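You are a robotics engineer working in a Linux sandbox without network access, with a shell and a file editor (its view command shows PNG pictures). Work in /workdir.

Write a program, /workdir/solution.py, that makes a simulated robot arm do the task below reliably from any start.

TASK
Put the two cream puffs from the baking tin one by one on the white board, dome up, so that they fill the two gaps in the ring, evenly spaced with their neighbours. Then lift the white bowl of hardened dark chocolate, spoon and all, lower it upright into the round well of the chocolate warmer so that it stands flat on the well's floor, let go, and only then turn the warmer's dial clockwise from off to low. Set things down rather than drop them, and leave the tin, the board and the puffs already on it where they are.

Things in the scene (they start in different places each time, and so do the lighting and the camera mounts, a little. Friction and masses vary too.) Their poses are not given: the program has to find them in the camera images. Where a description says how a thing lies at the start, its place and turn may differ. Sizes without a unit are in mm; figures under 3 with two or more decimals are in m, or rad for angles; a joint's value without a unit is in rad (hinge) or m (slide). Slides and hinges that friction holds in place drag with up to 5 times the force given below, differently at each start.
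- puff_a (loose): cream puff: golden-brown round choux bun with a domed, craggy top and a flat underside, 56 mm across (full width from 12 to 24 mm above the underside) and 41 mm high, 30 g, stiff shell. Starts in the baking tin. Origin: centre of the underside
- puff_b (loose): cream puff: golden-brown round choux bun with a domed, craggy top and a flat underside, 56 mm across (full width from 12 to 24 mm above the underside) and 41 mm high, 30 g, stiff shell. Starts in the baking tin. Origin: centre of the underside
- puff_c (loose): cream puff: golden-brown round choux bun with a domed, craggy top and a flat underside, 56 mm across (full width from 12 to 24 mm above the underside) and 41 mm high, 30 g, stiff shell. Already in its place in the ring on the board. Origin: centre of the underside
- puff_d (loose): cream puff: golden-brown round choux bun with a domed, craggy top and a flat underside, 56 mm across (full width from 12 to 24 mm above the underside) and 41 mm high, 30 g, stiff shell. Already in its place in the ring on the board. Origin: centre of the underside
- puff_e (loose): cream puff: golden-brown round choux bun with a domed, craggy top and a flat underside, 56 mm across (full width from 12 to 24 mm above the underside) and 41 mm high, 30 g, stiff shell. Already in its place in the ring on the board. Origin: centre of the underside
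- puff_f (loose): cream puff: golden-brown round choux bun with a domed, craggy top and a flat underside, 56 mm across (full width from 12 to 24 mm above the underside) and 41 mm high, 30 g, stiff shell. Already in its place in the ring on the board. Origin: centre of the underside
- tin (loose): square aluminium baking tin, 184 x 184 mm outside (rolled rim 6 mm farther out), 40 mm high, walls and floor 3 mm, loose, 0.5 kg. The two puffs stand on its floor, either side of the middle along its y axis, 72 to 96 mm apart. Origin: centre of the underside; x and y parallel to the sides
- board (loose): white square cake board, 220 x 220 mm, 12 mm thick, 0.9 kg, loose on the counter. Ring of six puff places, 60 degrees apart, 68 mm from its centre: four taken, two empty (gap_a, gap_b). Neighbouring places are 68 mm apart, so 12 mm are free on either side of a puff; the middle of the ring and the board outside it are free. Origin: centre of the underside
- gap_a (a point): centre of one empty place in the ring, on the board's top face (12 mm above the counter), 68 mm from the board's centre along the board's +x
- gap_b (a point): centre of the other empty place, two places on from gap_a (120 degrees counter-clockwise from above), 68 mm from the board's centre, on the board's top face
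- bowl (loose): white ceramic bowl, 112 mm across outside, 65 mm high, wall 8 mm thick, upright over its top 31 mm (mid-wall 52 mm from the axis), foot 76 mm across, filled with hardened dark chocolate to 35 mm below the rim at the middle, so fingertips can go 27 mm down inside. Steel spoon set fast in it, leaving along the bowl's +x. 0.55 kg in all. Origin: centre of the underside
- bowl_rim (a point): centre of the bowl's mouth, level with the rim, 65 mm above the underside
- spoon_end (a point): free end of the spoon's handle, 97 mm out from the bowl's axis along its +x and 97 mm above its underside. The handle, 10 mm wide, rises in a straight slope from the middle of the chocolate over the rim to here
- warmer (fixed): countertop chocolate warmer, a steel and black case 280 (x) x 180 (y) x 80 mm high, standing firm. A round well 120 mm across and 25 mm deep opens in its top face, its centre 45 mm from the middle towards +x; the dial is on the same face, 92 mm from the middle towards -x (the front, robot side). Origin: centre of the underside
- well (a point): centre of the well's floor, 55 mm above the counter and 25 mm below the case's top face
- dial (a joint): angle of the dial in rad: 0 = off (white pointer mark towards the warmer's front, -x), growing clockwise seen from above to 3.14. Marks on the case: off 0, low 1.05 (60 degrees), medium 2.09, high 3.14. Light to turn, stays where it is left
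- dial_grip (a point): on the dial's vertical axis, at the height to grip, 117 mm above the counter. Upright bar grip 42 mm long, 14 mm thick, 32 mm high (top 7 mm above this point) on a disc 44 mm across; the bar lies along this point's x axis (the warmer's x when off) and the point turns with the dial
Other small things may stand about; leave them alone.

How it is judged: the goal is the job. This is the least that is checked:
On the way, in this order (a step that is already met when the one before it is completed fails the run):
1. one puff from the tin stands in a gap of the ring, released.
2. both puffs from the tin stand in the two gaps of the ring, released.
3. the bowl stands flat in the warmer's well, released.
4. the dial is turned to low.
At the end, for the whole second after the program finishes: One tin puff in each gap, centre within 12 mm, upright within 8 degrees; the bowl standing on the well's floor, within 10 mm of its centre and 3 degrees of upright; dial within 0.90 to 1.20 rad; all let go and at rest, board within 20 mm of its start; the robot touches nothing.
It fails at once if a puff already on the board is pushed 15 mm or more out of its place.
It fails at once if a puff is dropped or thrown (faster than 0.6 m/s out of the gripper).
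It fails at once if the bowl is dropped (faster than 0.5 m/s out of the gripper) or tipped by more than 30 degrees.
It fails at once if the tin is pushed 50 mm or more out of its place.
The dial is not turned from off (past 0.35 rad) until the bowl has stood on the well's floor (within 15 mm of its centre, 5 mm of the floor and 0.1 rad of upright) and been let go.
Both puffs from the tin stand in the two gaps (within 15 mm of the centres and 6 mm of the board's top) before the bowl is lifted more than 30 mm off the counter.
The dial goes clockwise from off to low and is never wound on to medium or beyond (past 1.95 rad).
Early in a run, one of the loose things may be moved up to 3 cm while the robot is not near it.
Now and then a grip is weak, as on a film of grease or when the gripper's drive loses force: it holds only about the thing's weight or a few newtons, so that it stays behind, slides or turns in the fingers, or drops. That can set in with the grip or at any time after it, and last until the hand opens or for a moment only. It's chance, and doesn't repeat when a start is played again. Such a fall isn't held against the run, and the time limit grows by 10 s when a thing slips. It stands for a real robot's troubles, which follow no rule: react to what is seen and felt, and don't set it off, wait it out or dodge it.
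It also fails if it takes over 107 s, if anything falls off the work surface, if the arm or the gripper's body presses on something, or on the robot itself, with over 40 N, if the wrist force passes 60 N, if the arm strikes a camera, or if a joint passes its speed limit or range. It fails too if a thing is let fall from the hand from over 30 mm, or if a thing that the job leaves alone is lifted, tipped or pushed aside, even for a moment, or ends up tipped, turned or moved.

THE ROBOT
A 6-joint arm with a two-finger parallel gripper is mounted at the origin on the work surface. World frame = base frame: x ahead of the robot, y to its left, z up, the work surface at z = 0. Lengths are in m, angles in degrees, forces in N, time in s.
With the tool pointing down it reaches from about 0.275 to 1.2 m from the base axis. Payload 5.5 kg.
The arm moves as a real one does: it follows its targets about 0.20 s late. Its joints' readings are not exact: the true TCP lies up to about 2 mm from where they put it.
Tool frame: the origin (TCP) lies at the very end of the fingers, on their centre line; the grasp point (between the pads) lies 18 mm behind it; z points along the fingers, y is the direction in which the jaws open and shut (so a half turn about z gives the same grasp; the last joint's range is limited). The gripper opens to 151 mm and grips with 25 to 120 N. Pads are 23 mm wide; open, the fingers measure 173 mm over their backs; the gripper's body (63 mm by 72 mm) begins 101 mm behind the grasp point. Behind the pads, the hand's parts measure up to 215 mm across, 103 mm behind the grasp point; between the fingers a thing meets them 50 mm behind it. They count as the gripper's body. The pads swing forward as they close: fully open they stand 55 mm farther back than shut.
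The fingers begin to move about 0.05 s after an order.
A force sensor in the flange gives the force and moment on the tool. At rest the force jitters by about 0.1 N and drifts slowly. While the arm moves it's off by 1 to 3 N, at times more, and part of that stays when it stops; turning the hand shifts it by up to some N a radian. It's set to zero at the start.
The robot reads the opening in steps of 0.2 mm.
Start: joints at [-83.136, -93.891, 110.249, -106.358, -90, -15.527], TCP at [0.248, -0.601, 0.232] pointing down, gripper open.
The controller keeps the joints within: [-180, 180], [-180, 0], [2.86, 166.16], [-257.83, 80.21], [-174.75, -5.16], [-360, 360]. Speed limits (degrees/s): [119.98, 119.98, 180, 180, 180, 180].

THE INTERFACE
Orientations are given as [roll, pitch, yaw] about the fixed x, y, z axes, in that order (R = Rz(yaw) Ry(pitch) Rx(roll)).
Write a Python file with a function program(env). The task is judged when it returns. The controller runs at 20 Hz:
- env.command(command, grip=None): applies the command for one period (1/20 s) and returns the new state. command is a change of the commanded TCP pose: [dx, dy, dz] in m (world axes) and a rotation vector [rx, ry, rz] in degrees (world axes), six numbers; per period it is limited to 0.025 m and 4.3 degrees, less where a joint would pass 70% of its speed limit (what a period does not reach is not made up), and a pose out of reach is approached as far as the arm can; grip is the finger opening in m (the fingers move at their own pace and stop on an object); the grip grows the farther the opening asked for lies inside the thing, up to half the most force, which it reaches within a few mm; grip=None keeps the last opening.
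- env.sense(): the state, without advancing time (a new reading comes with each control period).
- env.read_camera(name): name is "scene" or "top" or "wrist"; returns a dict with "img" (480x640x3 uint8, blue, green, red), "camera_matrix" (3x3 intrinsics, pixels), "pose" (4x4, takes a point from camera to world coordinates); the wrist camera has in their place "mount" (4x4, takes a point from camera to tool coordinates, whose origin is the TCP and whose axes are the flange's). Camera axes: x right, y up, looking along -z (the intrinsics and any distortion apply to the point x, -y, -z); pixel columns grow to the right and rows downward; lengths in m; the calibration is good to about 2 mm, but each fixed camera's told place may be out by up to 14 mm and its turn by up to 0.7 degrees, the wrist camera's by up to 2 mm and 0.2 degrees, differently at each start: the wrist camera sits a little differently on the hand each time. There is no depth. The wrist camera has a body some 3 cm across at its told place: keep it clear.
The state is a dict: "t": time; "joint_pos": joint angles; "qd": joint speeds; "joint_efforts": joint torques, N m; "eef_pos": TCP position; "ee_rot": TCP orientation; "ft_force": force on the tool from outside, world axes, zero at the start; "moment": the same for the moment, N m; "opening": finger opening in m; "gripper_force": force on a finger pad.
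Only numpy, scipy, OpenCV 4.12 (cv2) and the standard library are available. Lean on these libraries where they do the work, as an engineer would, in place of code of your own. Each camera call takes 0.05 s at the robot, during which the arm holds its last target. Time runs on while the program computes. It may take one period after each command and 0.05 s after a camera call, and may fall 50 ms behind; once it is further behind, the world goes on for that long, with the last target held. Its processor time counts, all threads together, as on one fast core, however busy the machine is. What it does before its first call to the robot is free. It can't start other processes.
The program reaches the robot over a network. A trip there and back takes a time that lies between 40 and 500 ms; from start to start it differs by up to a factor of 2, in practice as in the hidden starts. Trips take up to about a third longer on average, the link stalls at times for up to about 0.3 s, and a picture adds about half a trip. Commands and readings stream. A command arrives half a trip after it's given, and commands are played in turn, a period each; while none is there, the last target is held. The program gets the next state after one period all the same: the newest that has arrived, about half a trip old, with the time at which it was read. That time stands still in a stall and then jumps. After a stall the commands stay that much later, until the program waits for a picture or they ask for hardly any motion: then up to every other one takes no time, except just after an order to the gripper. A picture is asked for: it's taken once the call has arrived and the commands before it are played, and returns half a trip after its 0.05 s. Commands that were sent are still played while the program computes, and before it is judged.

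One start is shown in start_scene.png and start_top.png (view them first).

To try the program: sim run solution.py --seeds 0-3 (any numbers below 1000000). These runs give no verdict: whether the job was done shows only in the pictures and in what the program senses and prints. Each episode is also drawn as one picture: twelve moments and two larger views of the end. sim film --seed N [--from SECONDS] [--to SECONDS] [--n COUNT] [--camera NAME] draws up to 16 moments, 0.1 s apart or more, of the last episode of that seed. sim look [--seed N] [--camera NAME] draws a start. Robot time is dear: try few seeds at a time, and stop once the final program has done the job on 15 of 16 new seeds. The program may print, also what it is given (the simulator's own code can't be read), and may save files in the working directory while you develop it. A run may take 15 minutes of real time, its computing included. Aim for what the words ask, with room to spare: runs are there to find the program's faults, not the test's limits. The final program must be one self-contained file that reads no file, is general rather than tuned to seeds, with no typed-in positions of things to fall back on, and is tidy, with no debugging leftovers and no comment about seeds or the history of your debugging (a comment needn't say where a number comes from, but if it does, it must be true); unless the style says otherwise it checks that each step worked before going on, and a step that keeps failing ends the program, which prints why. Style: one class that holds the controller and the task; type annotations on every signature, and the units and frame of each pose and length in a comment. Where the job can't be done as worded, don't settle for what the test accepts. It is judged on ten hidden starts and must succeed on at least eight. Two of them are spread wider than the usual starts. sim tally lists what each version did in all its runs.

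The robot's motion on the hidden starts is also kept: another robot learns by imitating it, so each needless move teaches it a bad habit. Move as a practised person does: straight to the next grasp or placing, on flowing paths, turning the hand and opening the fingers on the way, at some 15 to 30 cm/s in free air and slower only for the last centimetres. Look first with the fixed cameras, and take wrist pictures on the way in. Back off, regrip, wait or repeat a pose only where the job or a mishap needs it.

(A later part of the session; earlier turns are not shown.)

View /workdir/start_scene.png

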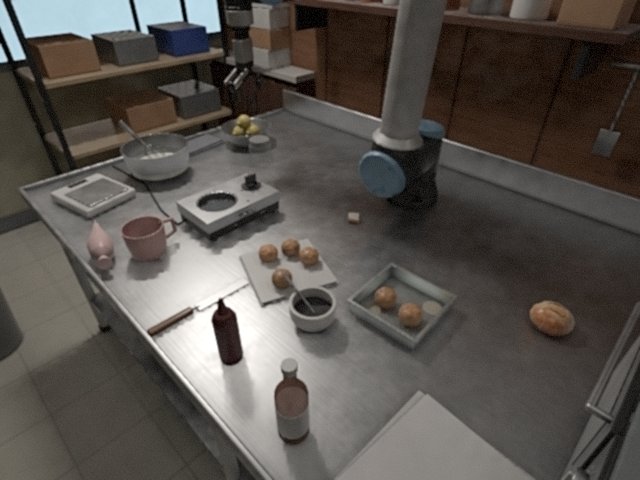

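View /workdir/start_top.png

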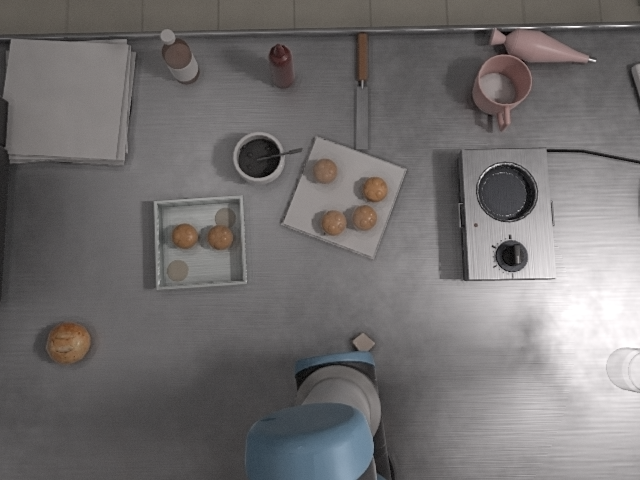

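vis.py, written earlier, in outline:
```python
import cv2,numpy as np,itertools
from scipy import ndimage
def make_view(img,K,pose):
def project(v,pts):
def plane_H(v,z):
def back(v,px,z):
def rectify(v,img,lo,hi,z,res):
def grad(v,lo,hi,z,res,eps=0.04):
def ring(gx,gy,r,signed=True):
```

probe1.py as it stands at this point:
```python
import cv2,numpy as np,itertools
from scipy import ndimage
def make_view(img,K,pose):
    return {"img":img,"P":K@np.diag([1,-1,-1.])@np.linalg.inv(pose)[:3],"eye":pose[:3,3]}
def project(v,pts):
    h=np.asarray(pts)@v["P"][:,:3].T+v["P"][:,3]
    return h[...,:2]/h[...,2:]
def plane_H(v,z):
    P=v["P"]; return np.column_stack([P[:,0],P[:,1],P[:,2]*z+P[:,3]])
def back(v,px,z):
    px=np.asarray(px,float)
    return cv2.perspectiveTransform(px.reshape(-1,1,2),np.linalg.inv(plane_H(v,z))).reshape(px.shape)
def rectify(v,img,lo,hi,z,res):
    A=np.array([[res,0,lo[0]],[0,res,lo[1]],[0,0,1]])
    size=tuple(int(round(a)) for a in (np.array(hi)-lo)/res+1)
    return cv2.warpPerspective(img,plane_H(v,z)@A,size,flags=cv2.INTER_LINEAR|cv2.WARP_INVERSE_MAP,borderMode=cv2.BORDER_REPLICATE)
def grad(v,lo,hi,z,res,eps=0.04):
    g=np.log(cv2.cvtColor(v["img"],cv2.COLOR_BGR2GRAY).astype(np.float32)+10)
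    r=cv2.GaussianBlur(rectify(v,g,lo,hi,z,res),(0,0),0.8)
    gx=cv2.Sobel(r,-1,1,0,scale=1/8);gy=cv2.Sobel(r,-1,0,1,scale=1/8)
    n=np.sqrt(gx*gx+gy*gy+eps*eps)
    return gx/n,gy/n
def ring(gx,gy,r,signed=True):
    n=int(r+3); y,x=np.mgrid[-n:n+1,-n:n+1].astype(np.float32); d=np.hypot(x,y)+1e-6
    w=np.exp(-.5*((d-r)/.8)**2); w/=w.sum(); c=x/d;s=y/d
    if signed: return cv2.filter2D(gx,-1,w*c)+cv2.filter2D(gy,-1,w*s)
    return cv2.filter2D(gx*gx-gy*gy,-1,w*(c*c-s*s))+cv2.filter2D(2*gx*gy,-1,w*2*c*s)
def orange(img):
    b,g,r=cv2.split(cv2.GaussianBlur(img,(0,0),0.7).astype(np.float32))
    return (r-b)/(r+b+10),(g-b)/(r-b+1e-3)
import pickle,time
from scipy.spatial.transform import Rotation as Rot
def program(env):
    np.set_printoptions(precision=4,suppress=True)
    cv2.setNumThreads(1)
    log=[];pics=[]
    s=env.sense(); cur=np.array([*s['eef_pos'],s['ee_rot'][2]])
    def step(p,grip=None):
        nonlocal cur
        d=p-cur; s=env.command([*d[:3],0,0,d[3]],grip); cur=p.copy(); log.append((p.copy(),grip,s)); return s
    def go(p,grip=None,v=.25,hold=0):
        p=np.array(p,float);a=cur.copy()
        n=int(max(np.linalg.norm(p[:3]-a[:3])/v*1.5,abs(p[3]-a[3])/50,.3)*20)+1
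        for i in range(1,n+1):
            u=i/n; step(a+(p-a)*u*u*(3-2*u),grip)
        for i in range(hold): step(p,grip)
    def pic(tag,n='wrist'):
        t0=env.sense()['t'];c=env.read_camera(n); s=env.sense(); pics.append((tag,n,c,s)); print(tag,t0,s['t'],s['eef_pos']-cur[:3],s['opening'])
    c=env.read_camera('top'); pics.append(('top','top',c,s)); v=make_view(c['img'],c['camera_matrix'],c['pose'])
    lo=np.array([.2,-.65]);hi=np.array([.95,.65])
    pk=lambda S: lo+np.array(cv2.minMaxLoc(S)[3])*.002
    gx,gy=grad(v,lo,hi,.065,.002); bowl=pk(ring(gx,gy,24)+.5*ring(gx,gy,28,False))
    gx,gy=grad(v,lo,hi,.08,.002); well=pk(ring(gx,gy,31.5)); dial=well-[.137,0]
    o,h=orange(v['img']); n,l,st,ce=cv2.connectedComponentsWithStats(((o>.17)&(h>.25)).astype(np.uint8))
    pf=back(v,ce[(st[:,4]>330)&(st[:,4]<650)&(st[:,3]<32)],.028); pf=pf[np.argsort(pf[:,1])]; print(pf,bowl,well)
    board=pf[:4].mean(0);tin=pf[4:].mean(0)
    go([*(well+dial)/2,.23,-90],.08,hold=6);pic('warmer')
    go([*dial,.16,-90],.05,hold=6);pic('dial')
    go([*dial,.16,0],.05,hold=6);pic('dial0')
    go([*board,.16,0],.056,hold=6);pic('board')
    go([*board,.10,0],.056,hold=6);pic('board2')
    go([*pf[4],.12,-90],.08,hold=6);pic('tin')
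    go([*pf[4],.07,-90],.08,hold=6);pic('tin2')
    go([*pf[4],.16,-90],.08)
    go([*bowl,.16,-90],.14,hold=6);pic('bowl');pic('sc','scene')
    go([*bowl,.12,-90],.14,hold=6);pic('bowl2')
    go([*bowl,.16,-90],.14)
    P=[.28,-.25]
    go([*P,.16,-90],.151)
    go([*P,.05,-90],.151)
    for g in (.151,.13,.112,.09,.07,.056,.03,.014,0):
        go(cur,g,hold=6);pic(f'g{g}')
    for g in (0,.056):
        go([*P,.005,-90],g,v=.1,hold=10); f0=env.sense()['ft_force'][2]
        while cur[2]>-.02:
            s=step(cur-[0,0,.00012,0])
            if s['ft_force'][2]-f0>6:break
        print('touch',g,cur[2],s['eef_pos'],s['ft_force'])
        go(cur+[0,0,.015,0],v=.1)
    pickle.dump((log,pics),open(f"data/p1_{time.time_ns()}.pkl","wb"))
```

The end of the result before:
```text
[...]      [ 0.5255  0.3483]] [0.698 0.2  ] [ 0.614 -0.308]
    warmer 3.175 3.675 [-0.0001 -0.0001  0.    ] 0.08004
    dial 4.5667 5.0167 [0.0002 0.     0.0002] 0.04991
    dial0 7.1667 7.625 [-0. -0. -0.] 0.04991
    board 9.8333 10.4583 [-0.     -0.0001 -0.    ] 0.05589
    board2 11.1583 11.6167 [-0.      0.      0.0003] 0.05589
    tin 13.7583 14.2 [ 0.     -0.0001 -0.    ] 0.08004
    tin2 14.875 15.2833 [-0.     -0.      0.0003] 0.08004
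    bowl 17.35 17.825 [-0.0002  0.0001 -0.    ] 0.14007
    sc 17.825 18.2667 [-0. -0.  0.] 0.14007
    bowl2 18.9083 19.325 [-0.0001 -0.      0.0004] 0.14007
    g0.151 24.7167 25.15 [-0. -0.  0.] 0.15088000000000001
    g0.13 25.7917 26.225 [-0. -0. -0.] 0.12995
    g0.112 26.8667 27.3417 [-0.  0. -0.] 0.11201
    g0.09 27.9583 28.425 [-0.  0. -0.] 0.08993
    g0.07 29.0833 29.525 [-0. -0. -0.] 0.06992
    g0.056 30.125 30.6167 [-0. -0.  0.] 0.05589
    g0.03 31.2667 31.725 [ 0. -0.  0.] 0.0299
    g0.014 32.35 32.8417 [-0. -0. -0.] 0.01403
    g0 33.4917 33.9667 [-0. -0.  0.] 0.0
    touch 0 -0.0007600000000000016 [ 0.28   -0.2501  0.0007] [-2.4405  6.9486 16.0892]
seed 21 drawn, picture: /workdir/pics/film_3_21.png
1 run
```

```bash
cd /workdir; python3 - <<'E'
s=open('probe1.py').read()
a=s.index("    for g in (0,.056):");b=s.index("    pickle.dump")
open('probe1.py','w').write(s[:a]+s[b:])
E
sim run probe1.py --seeds 21 | head -3; python3 -c "
import pickle,glob,cv2,numpy as np
log,p=pickle.load(open(sorted(glob.glob('data/p1*'))[-1],'rb'))
I=[x[2]['img'] for x in p[1:]]
cv2.imwrite('m.png',np.vstack([np.hstack(I[k*3:k*3+3]) for k in range(3)]))
I=I[9:]
cv2.imwrite('m2.png',np.vstack([np.hstack(I[k*3:k*3+3]) for k in range(3)]))"
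```

View /workdir/m.png

View /workdir/m2.png

```text
seed 21: ran (35.26 s)
  peaks (forces smoothed over 0.04 s; joint_speed as a share of its limit): {'wrist_N': 1.75, 'joint_speed': 0.52}
  printed:
```

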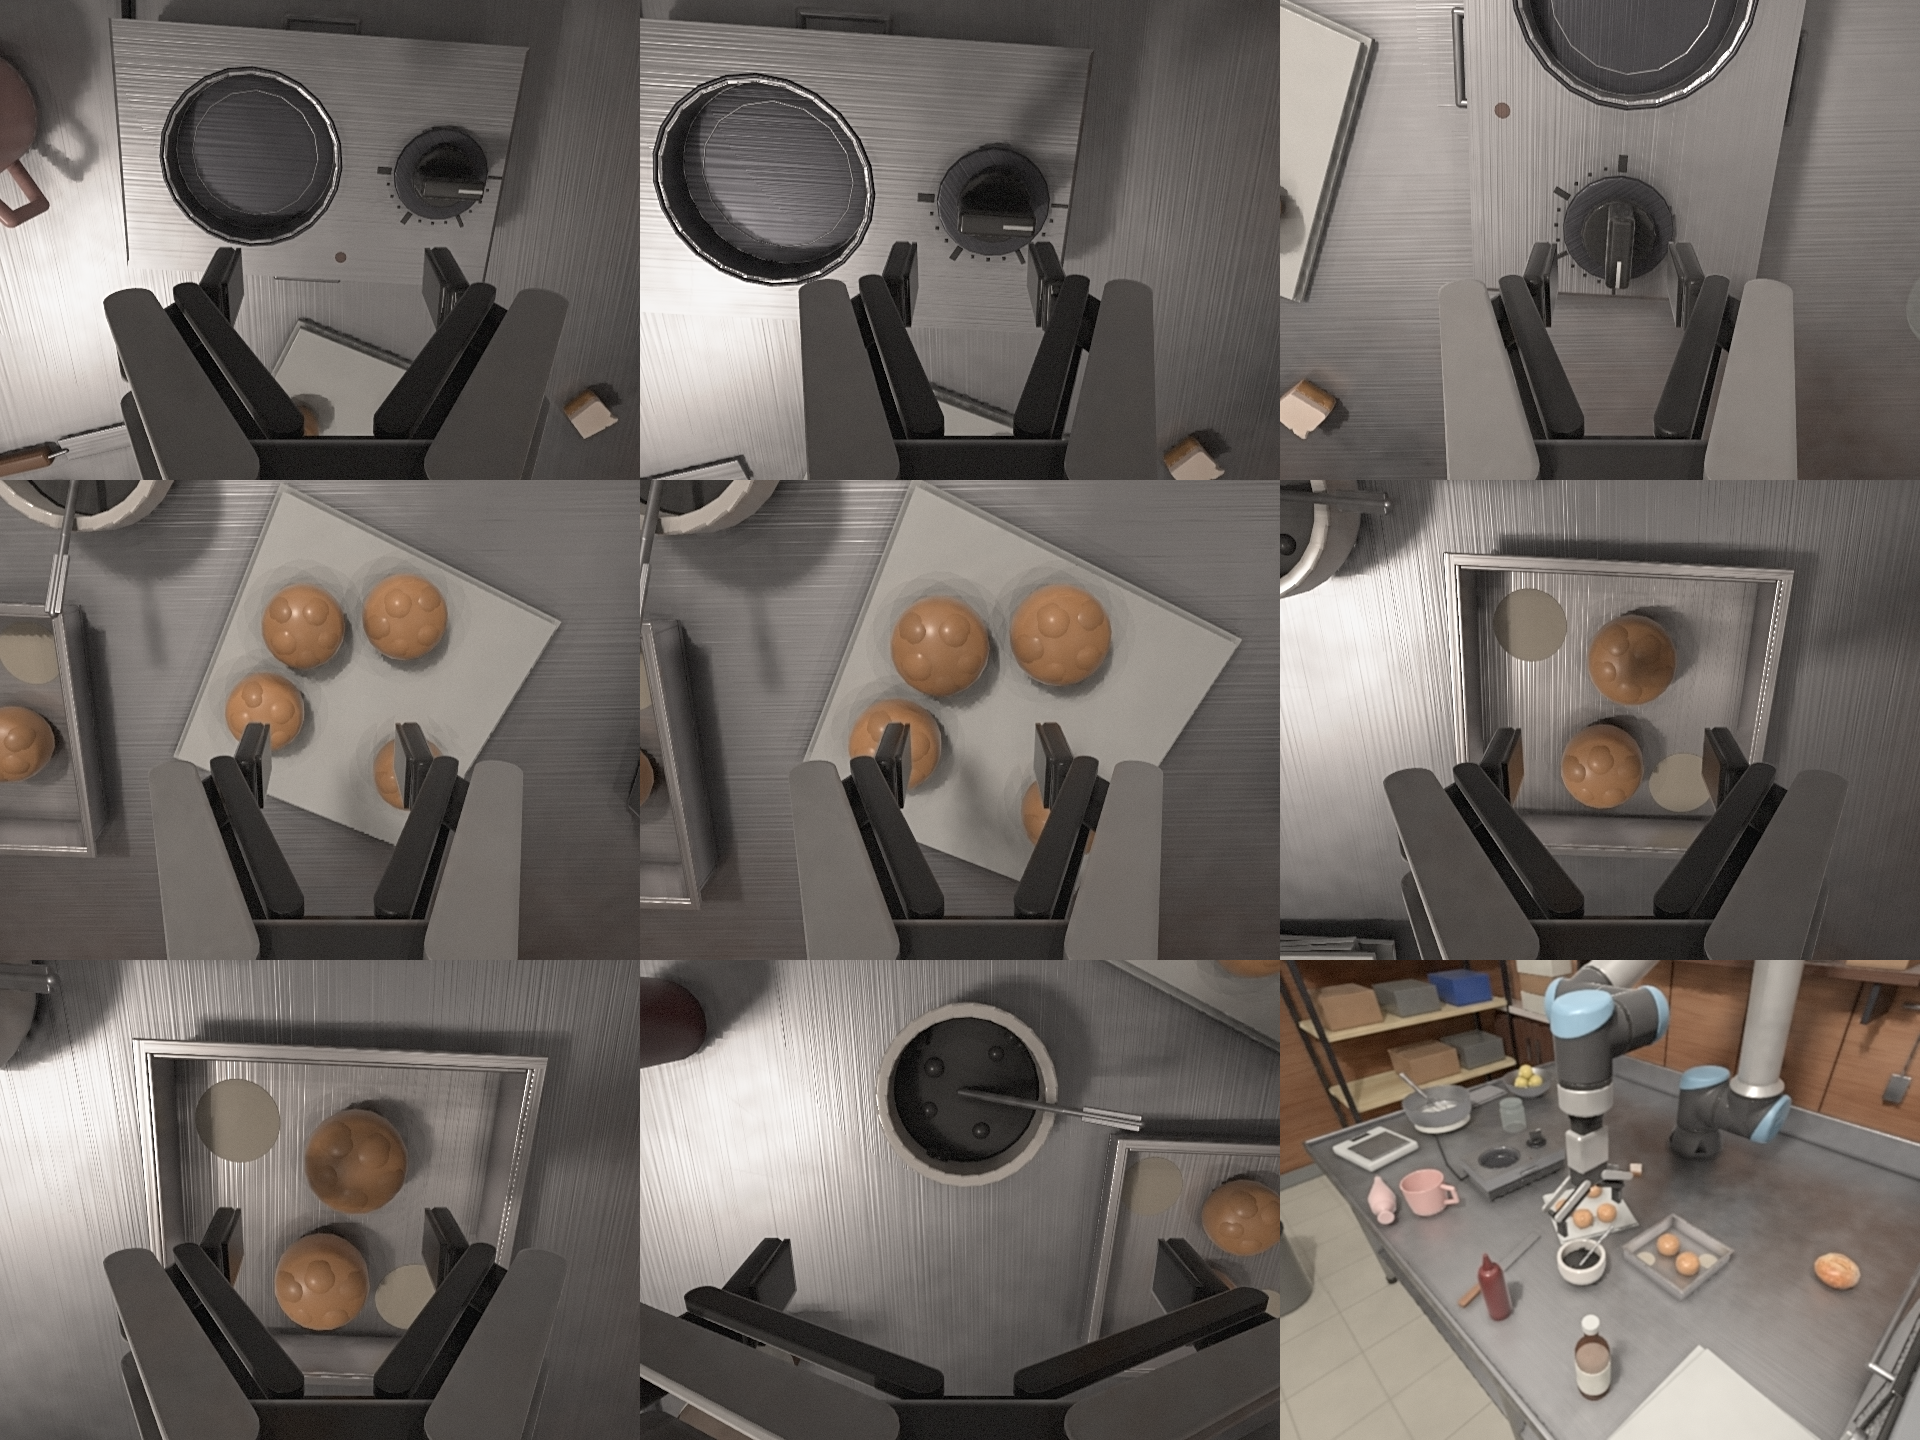

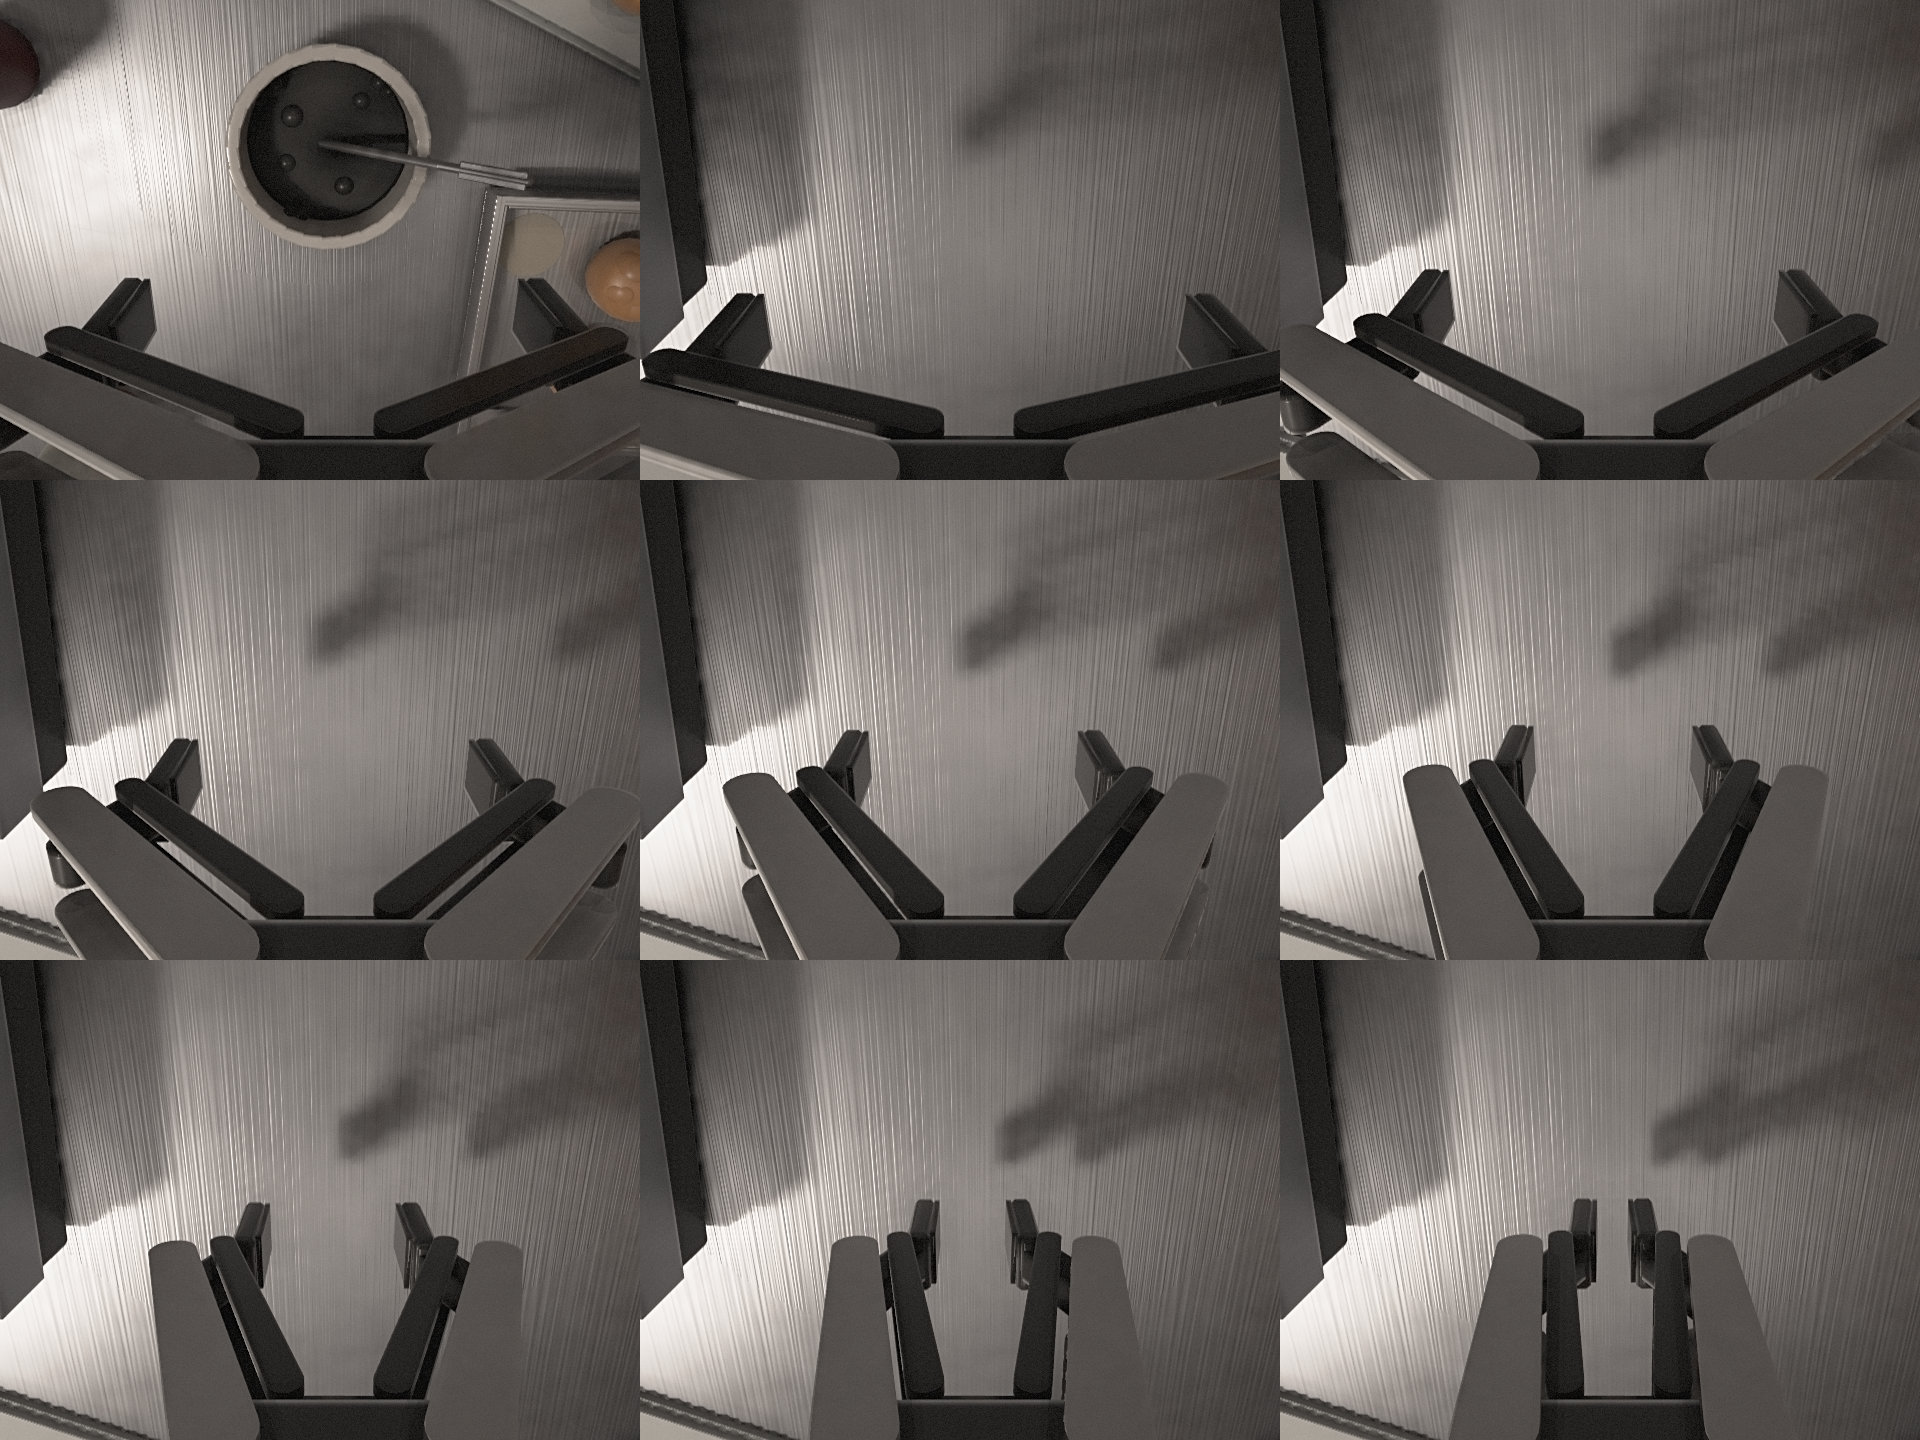

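```bash
cd /workdir; cat > t2.py <<'E'
from vis import *
import pickle,glob
from scipy.spatial.transform import Rotation as Rot
np.set_printoptions(precision=4,suppress=True,linewidth=150)
log,p=pickle.load(open(sorted(glob.glob('data/p1*'))[-1],'rb'))
for c,g,s in log[:75]: print(round(s['t'],3),c,g,s['eef_pos'],round(s['opening'],4),s['ft_force'].round(1))
def wv(x):
    s=x[3];T=np.eye(4);T[:3,:3]=Rot.from_euler('xyz',s['ee_rot'],degrees=True).as_matrix();T[:3,3]=s['eef_pos']
    return make_view(x[2]['img'],x[2]['camera_matrix'],T@x[2]['mount'])
D={x[0]:x for x in p}
out=[]
for tag,z,c in (('warmer',.08,(.52,-.28)),('dial0',.08,(.47,-.28)),('bowl',.065,(.67,.22)),('tin',.04,(.48,.33))):
    v=wv(D[tag]);c=np.array(c)
    r=rectify(v,v['img'],c-.15,c+.15,z,.0004)
    for k in range(0,751,25): 
        r[k,::25]=(0,255,0)
    out.append(r)
cv2.imwrite('m.png',np.vstack([np.hstack(out[:2]),np.hstack(out[2:])]))
def best(v,c,z,rs,signed=True):
    c=np.array(c);gx,gy=grad(v,c-.1,c+.1,z,.0005)
    for r in rs:
        S=ring(gx,gy,r*2,signed);a,m,la,l=cv2.minMaxLoc(S);print('  ',r,round(m,2),c-.1+np.array(l)*.0005,round(a,2),c-.1+np.array(la)*.0005)
print('well');best(wv(D['warmer']),(.585,-.28),.08,np.arange(57,66,1.))
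for t in('warmer','dial','dial0'):print(t);best(wv(D[t]),(.45,-.28),.08,np.arange(31,34,.5))
for t in('bowl','bowl2'):print(t);best(wv(D[t]),(.67,.22),.065,[47,47.5,48,48.5,49,55,56,56.5,57])
E
python3 t2.py
```

View /workdir/m.png

```text
0.325 [  0.2479  -0.6007   0.232  -67.6344] 0.08 [ 0.2476 -0.601   0.232 ] 0.1509 [0.2 0.1 0.1]
0.392 [  0.2489  -0.5997   0.232  -67.7095] 0.08 [ 0.2476 -0.601   0.232 ] 0.1509 [ 0.1 -0.   0. ]
0.442 [  0.2506  -0.5981   0.232  -67.8322] 0.08 [ 0.2476 -0.601   0.232 ] 0.1509 [0.  0.  0.1]
0.483 [  0.2528  -0.5959   0.232  -68.0005] 0.08 [ 0.2476 -0.601   0.232 ] 0.1509 [ 0.1  0.  -0. ]
0.533 [  0.2556  -0.5931   0.232  -68.2123] 0.08 [ 0.2476 -0.601   0.232 ] 0.1509 [-0.2  0.1  0. ]
0.592 [  0.259   -0.5898   0.2319 -68.4657] 0.08 [ 0.2476 -0.601   0.232 ] 0.1509 [ 0.1 -0.  -0.1]
0.617 [  0.2629  -0.586    0.2319 -68.7586] 0.08 [ 0.2476 -0.601   0.232 ] 0.1502 [-0.  -0.2 -0.3]
0.617 [  0.2673  -0.5816   0.2319 -69.0889] 0.08 [ 0.2476 -0.601   0.232 ] 0.1502 [-0.  -0.2 -0.3]
0.617 [  0.2722  -0.5769   0.2318 -69.4547] 0.08 [ 0.2476 -0.601   0.232 ] 0.1502 [-0.  -0.2 -0.3]
0.792 [  0.2775  -0.5716   0.2318 -69.8539] 0.08 [ 0.2487 -0.5999  0.232 ] 0.1295 [ 0.2 -0.  -0.3]
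0.833 [  0.2832  -0.566    0.2318 -70.2845] 0.08 [ 0.2496 -0.599   0.232 ] 0.1228 [ 0.4 -0.3  0.1]
0.875 [  0.2893  -0.56     0.2317 -70.7445] 0.08 [ 0.2508 -0.5978  0.232 ] 0.1157 [ 1.   0.1 -0. ]
0.942 [  0.2958  -0.5536   0.2317 -71.2318] 0.08 [ 0.2528 -0.5959  0.232 ] 0.1033 [1.  0.7 0. ]
0.992 [  0.3026  -0.5469   0.2316 -71.7444] 0.08 [ 0.254  -0.5948  0.232 ] 0.0931 [ 0.2 -0.1  0.2]
1.025 [  0.3098  -0.5399   0.2316 -72.2803] 0.08 [ 0.255  -0.5938  0.232 ] 0.0863 [-0.1 -0.6 -0.2]
1.075 [  0.3172  -0.5326   0.2315 -72.8375] 0.08 [ 0.257  -0.5918  0.2319] 0.0803 [ 0.4 -0.4 -0.2]
1.117 [  0.3248  -0.525    0.2315 -73.414 ] 0.08 [ 0.2592 -0.5896  0.2319] 0.08 [ 0.7 -0.9 -0.1]
1.167 [  0.3327  -0.5173   0.2314 -74.0076] 0.08 [ 0.2625 -0.5864  0.2319] 0.08 [-0.4 -0.4 -0.2]
1.242 [  0.3408  -0.5093   0.2314 -74.6165] 0.08 [ 0.2686 -0.5805  0.2319] 0.08 [-0.8 -0.5  0.1]
1.292 [  0.3491  -0.5012   0.2313 -75.2385] 0.08 [ 0.2733 -0.5759  0.2318] 0.08 [-0.3 -0.9  0.8]
1.333 [  0.3575  -0.4929   0.2313 -75.8717] 0.08 [ 0.2776 -0.5717  0.2318] 0.08 [-0.3 -0.5  0.8]
1.383 [  0.3661  -0.4845   0.2312 -76.5139] 0.08 [ 0.2832 -0.5663  0.2318] 0.08 [-0.3 -0.8  0.4]
1.433 [  0.3747  -0.476    0.2312 -77.1633] 0.08 [ 0.2892 -0.5605  0.2317] 0.08 [ 0.1  0.9 -0.7]
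1.492 [  0.3834  -0.4674   0.2311 -77.8177] 0.08 [ 0.2966 -0.5532  0.2317] 0.08 [-0.2  0.7  0.1]
1.542 [  0.3922  -0.4588   0.231  -78.4752] 0.08 [ 0.3034 -0.5466  0.2317] 0.08 [-0.5 -0.6 -0.2]
1.592 [  0.4009  -0.4502   0.231  -79.1337] 0.08 [ 0.3105 -0.5397  0.2316] 0.08 [-0.5 -0.6 -0.3]
1.642 [  0.4097  -0.4416   0.2309 -79.7911] 0.08 [ 0.3178 -0.5325  0.2316] 0.08 [ 1.  -0.  -0.6]
1.675 [  0.4184  -0.433    0.2309 -80.4456] 0.08 [ 0.3229 -0.5276  0.2315] 0.08 [ 0.7  0.1 -0.2]
1.725 [  0.427   -0.4245   0.2308 -81.0949] 0.08 [ 0.3306 -0.52    0.2315] 0.08 [-0.4 -0.3 -0.5]
1.775 [  0.4356  -0.4161   0.2307 -81.7372] 0.08 [ 0.3386 -0.5122  0.2314] 0.08 [ 0.9  0.7 -0.3]
1.825 [  0.444   -0.4078   0.2307 -82.3704] 0.08 [ 0.3468 -0.5042  0.2314] 0.08 [ 0.8 -0.1 -0.4]
1.883 [  0.4523  -0.3997   0.2306 -82.9924] 0.08 [ 0.3565 -0.4947  0.2313] 0.08 [ 0.3 -0.1 -0.6]
1.933 [  0.4604  -0.3917   0.2306 -83.6012] 0.08 [ 0.365  -0.4864  0.2312] 0.08 [ 0.6 -0.6 -1.1]
1.983 [  0.4683  -0.384    0.2305 -84.1949] 0.08 [ 0.3735 -0.478   0.2312] 0.08 [-0.2 -0.5 -0.7]
2.033 [  0.4759  -0.3764   0.2305 -84.7713] 0.08 [ 0.3822 -0.4695  0.2311] 0.08 [ 0.5 -0.3  0.1]
2.083 [  0.4833  -0.3691   0.2304 -85.3285] 0.08 [ 0.3908 -0.461   0.2311] 0.08 [ 1.3 -0.7  0.5]
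2.142 [  0.4905  -0.3621   0.2304 -85.8645] 0.08 [ 0.401 -0.451  0.231] 0.08 [0.  0.8 0. ]
2.192 [  0.4973  -0.3554   0.2303 -86.3771] 0.08 [ 0.4097 -0.4425  0.2309] 0.08 [ 0.4 -0.9  0.2]
2.225 [  0.5038  -0.349    0.2303 -86.8644] 0.08 [ 0.4154 -0.4368  0.2309] 0.08 [ 0.2 -0.8  1.1]
2.275 [  0.5099  -0.343    0.2302 -87.3244] 0.08 [ 0.424  -0.4284  0.2309] 0.08 [ 0.6 -1.2  0.5]
2.342 [  0.5156  -0.3374   0.2302 -87.755 ] 0.08 [ 0.4353 -0.4172  0.2308] 0.08 [0.6 1.  1. ]
2.392 [  0.5209  -0.3322   0.2302 -88.1542] 0.08 [ 0.4437 -0.409   0.2307] 0.08 [ 0.1 -0.1  0.6]
2.425 [  0.5258  -0.3274   0.2301 -88.52  ] 0.08 [ 0.4492 -0.4036  0.2307] 0.08 [-0.7  0.5 -0.1]
2.475 [  0.5302  -0.323    0.2301 -88.8503] 0.08 [ 0.4572 -0.3956  0.2306] 0.08 [0.9 0.  0.6]
2.533 [  0.5341  -0.3192   0.2301 -89.1432] 0.08 [ 0.4664 -0.3866  0.2306] 0.08 [ 0.8 -0.1  1.1]
2.583 [  0.5375  -0.3159   0.2301 -89.3966] 0.08 [ 0.474  -0.379   0.2305] 0.08 [ 1.  -1.2  0.3]
2.592 [  0.5403  -0.3131   0.23   -89.6084] 0.08 [ 0.4753 -0.3778  0.2305] 0.08 [ 0.3 -0.7  0.9]
2.617 [  0.5425  -0.3109   0.23   -89.7767] 0.08 [ 0.479  -0.3741  0.2305] 0.08 [ 1.4 -0.7 -0.2]
2.667 [  0.5442  -0.3093   0.23   -89.8994] 0.08 [ 0.4862 -0.367   0.2304] 0.08 [ 0.4  0.3 -0.2]
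2.775 [  0.5452  -0.3083   0.23   -89.9745] 0.08 [ 0.5007 -0.3526  0.2303] 0.08 [ 0.1  0.5 -0.5]
2.825 [  0.5455  -0.308    0.23   -90.    ] 0.08 [ 0.5069 -0.3465  0.2303] 0.08 [ 1.5 -0.5 -0.2]
2.867 [  0.5455  -0.308    0.23   -90.    ] 0.08 [ 0.5118 -0.3416  0.2302] 0.08 [ 1.  -0.3 -1.1]
2.908 [  0.5455  -0.308    0.23   -90.    ] 0.08 [ 0.5163 -0.3371  0.2302] 0.08 [ 0.2 -0.3 -1. ]
2.958 [  0.5455  -0.308    0.23   -90.    ] 0.08 [ 0.5214 -0.332   0.2302] 0.08 [-0.8  0.1 -0. ]
3.017 [  0.5455  -0.308    0.23   -90.    ] 0.08 [ 0.5268 -0.3267  0.2301] 0.08 [-0.   0.8 -0.2]
3.058 [  0.5455  -0.308    0.23   -90.    ] 0.08 [ 0.5302 -0.3233  0.2301] 0.08 [ 0.2  0.6 -0.5]
3.108 [  0.5455  -0.308    0.23   -90.    ] 0.08 [ 0.5339 -0.3196  0.2301] 0.08 [ 0.7  0.2 -0.2]
3.65 [  0.5442  -0.308    0.2286 -90.    ] 0.05 [ 0.5454 -0.3081  0.23  ] 0.08 [ 0.  -0.4 -0. ]
3.7 [  0.5404  -0.308    0.2248 -90.    ] 0.05 [ 0.5455 -0.308   0.23  ] 0.08 [ 0.2 -0.3 -0.1]
3.75 [  0.5348  -0.308    0.2191 -90.    ] 0.05 [ 0.5455 -0.308   0.23  ] 0.08 [ 0.3 -0.4 -0.2]
3.792 [  0.5277  -0.308    0.2119 -90.    ] 0.05 [ 0.5455 -0.308   0.23  ] 0.08 [ 0.1 -0.3 -0. ]
3.833 [  0.5197  -0.308    0.2037 -90.    ] 0.05 [ 0.5455 -0.308   0.23  ] 0.08 [-0.  -0.3 -0. ]
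3.883 [  0.5113  -0.308    0.195  -90.    ] 0.05 [ 0.5455 -0.308   0.23  ] 0.08 [ 0.2 -0.4 -0.1]
3.917 [  0.5028  -0.308    0.1863 -90.    ] 0.05 [ 0.5455 -0.308   0.23  ] 0.0784 [ 0.5 -0.3 -0.2]
3.967 [  0.4948  -0.308    0.1781 -90.    ] 0.05 [ 0.5453 -0.3081  0.2298] 0.0711 [ 0.8 -0.3  0.4]
4.042 [  0.4877  -0.308    0.1709 -90.    ] 0.05 [ 0.5437 -0.3082  0.2282] 0.0591 [ 0.9 -0.5  1.3]
4.1 [  0.4821  -0.308    0.1652 -90.    ] 0.05 [ 0.5405 -0.3082  0.2249] 0.0508 [ 1.6 -1.4  1.5]
4.15 [  0.4783  -0.308    0.1614 -90.    ] 0.05 [ 0.5363 -0.3083  0.2206] 0.0499 [ 2.3 -1.2  0.9]
4.183 [  0.477  -0.308   0.16  -90.   ] 0.05 [ 0.5328 -0.3084  0.217 ] 0.0499 [ 1.9 -1.2  1.3]
4.233 [  0.477  -0.308   0.16  -90.   ] 0.05 [ 0.5266 -0.3084  0.2107] 0.0499 [ 2.  -0.4  0.6]
4.3 [  0.477  -0.308   0.16  -90.   ] 0.05 [ 0.5175 -0.3084  0.2014] 0.0499 [ 1.4 -1.5  0.9]
4.35 [  0.477  -0.308   0.16  -90.   ] 0.05 [ 0.5102 -0.3084  0.1939] 0.0499 [0.1 0.3 1.1]
4.4 [  0.477  -0.308   0.16  -90.   ] 0.05 [ 0.5029 -0.3084  0.1865] 0.0499 [-0.5 -1.3 -0. ]
4.442 [  0.477  -0.308   0.16  -90.   ] 0.05 [ 0.4972 -0.3083  0.1805] 0.0499 [ 0.3 -1.2  0.5]
4.458 [  0.477  -0.308   0.16  -90.   ] 0.05 [ 0.495  -0.3083  0.1783] 0.0499 [-0.1 -1.4  0.5]
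well
   57.0 0.32 [ 0.604  -0.3205] -0.43 [ 0.5965 -0.327 ]
   58.0 0.38 [ 0.5995 -0.3255] -0.29 [ 0.5935 -0.3235]
   59.0 0.48 [ 0.598 -0.322] -0.29 [ 0.582  -0.3395]
   60.0 0.77 [ 0.6   -0.322] -0.25 [ 0.581 -0.339]
   61.0 0.78 [ 0.6   -0.322] -0.24 [ 0.582  -0.3415]
   62.0 0.42 [ 0.5955 -0.323 ] -0.24 [ 0.6    -0.3215]
   63.0 0.57 [ 0.603  -0.3225] -0.78 [ 0.5995 -0.322 ]
   64.0 0.46 [ 0.603 -0.321] -0.4 [ 0.5995 -0.3225]
   65.0 0.63 [ 0.599 -0.322] -0.2 [ 0.6025 -0.323 ]
warmer
   31.0 0.43 [ 0.462 -0.317] -0.24 [ 0.4495 -0.279 ]
   31.5 0.41 [ 0.4625 -0.317 ] -0.25 [ 0.45  -0.279]
   32.0 0.4 [ 0.4625 -0.316 ] -0.28 [ 0.4625 -0.312 ]
   32.5 0.41 [ 0.4625 -0.3155] -0.32 [ 0.462 -0.312]
   33.0 0.43 [ 0.461 -0.315] -0.24 [ 0.527  -0.3285]
   33.5 0.45 [ 0.461 -0.315] -0.25 [ 0.4225 -0.2575]
dial
   31.0 0.43 [ 0.4615 -0.3175] -0.27 [ 0.4605 -0.3135]
   31.5 0.42 [ 0.4605 -0.3175] -0.24 [ 0.4605 -0.3125]
   32.0 0.38 [ 0.46  -0.309] -0.23 [ 0.4605 -0.312 ]
   32.5 0.39 [ 0.4605 -0.3095] -0.29 [ 0.4615 -0.3115]
   33.0 0.42 [ 0.461 -0.314] -0.22 [ 0.471  -0.2715]
   33.5 0.49 [ 0.4605 -0.3125] -0.21 [ 0.4715 -0.2715]
dial0
   31.0 0.41 [ 0.4615 -0.312 ] -0.25 [ 0.5275 -0.328 ]
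   31.5 0.4 [ 0.462 -0.312] -0.24 [ 0.5275 -0.3285]
   32.0 0.4 [ 0.4625 -0.3125] -0.2 [ 0.53  -0.311]
   32.5 0.42 [ 0.4615 -0.3145] -0.21 [ 0.53   -0.3115]
   33.0 0.46 [ 0.4615 -0.315 ] -0.21 [ 0.3845 -0.304 ]
   33.5 0.46 [ 0.465  -0.3145] -0.2 [ 0.384  -0.3045]
bowl
   47 0.58 [0.698 0.161] -0.2 [0.6825 0.1465]
   47.5 0.72 [0.698 0.161] -0.19 [0.6805 0.1465]
   48 0.75 [0.698 0.161] -0.19 [0.612 0.121]
   48.5 0.73 [0.6985 0.161 ] -0.2 [0.612 0.121]
   49 0.63 [0.6985 0.161 ] -0.19 [0.646  0.2325]
   55 0.3 [0.6875 0.152 ] -0.51 [0.698 0.161]
   56 0.3 [0.702 0.144] -0.32 [0.6985 0.16  ]
   56.5 0.31 [0.7015 0.1435] -0.32 [0.7  0.16]
   57 0.29 [0.7015 0.1435] -0.31 [0.7    0.1595]
bowl2
   47 0.66 [0.6975 0.161 ] -0.22 [0.68  0.146]
   47.5 0.74 [0.6975 0.161 ] -0.22 [0.68   0.1455]
   48 0.74 [0.6975 0.161 ] -0.21 [0.679 0.146]
   48.5 0.67 [0.698 0.161] -0.19 [0.595 0.131]
   49 0.51 [0.6965 0.1595] -0.18 [0.595  0.1305]
   55 0.28 [0.7015 0.144 ] -0.42 [0.697 0.161]
   56 0.27 [0.6895 0.145 ] -0.34 [0.699 0.16 ]
   56.5 0.28 [0.6865 0.147 ] -0.29 [0.699  0.1595]
   57 0.29 [0.6865 0.1465] -0.28 [0.7    0.1595]
```

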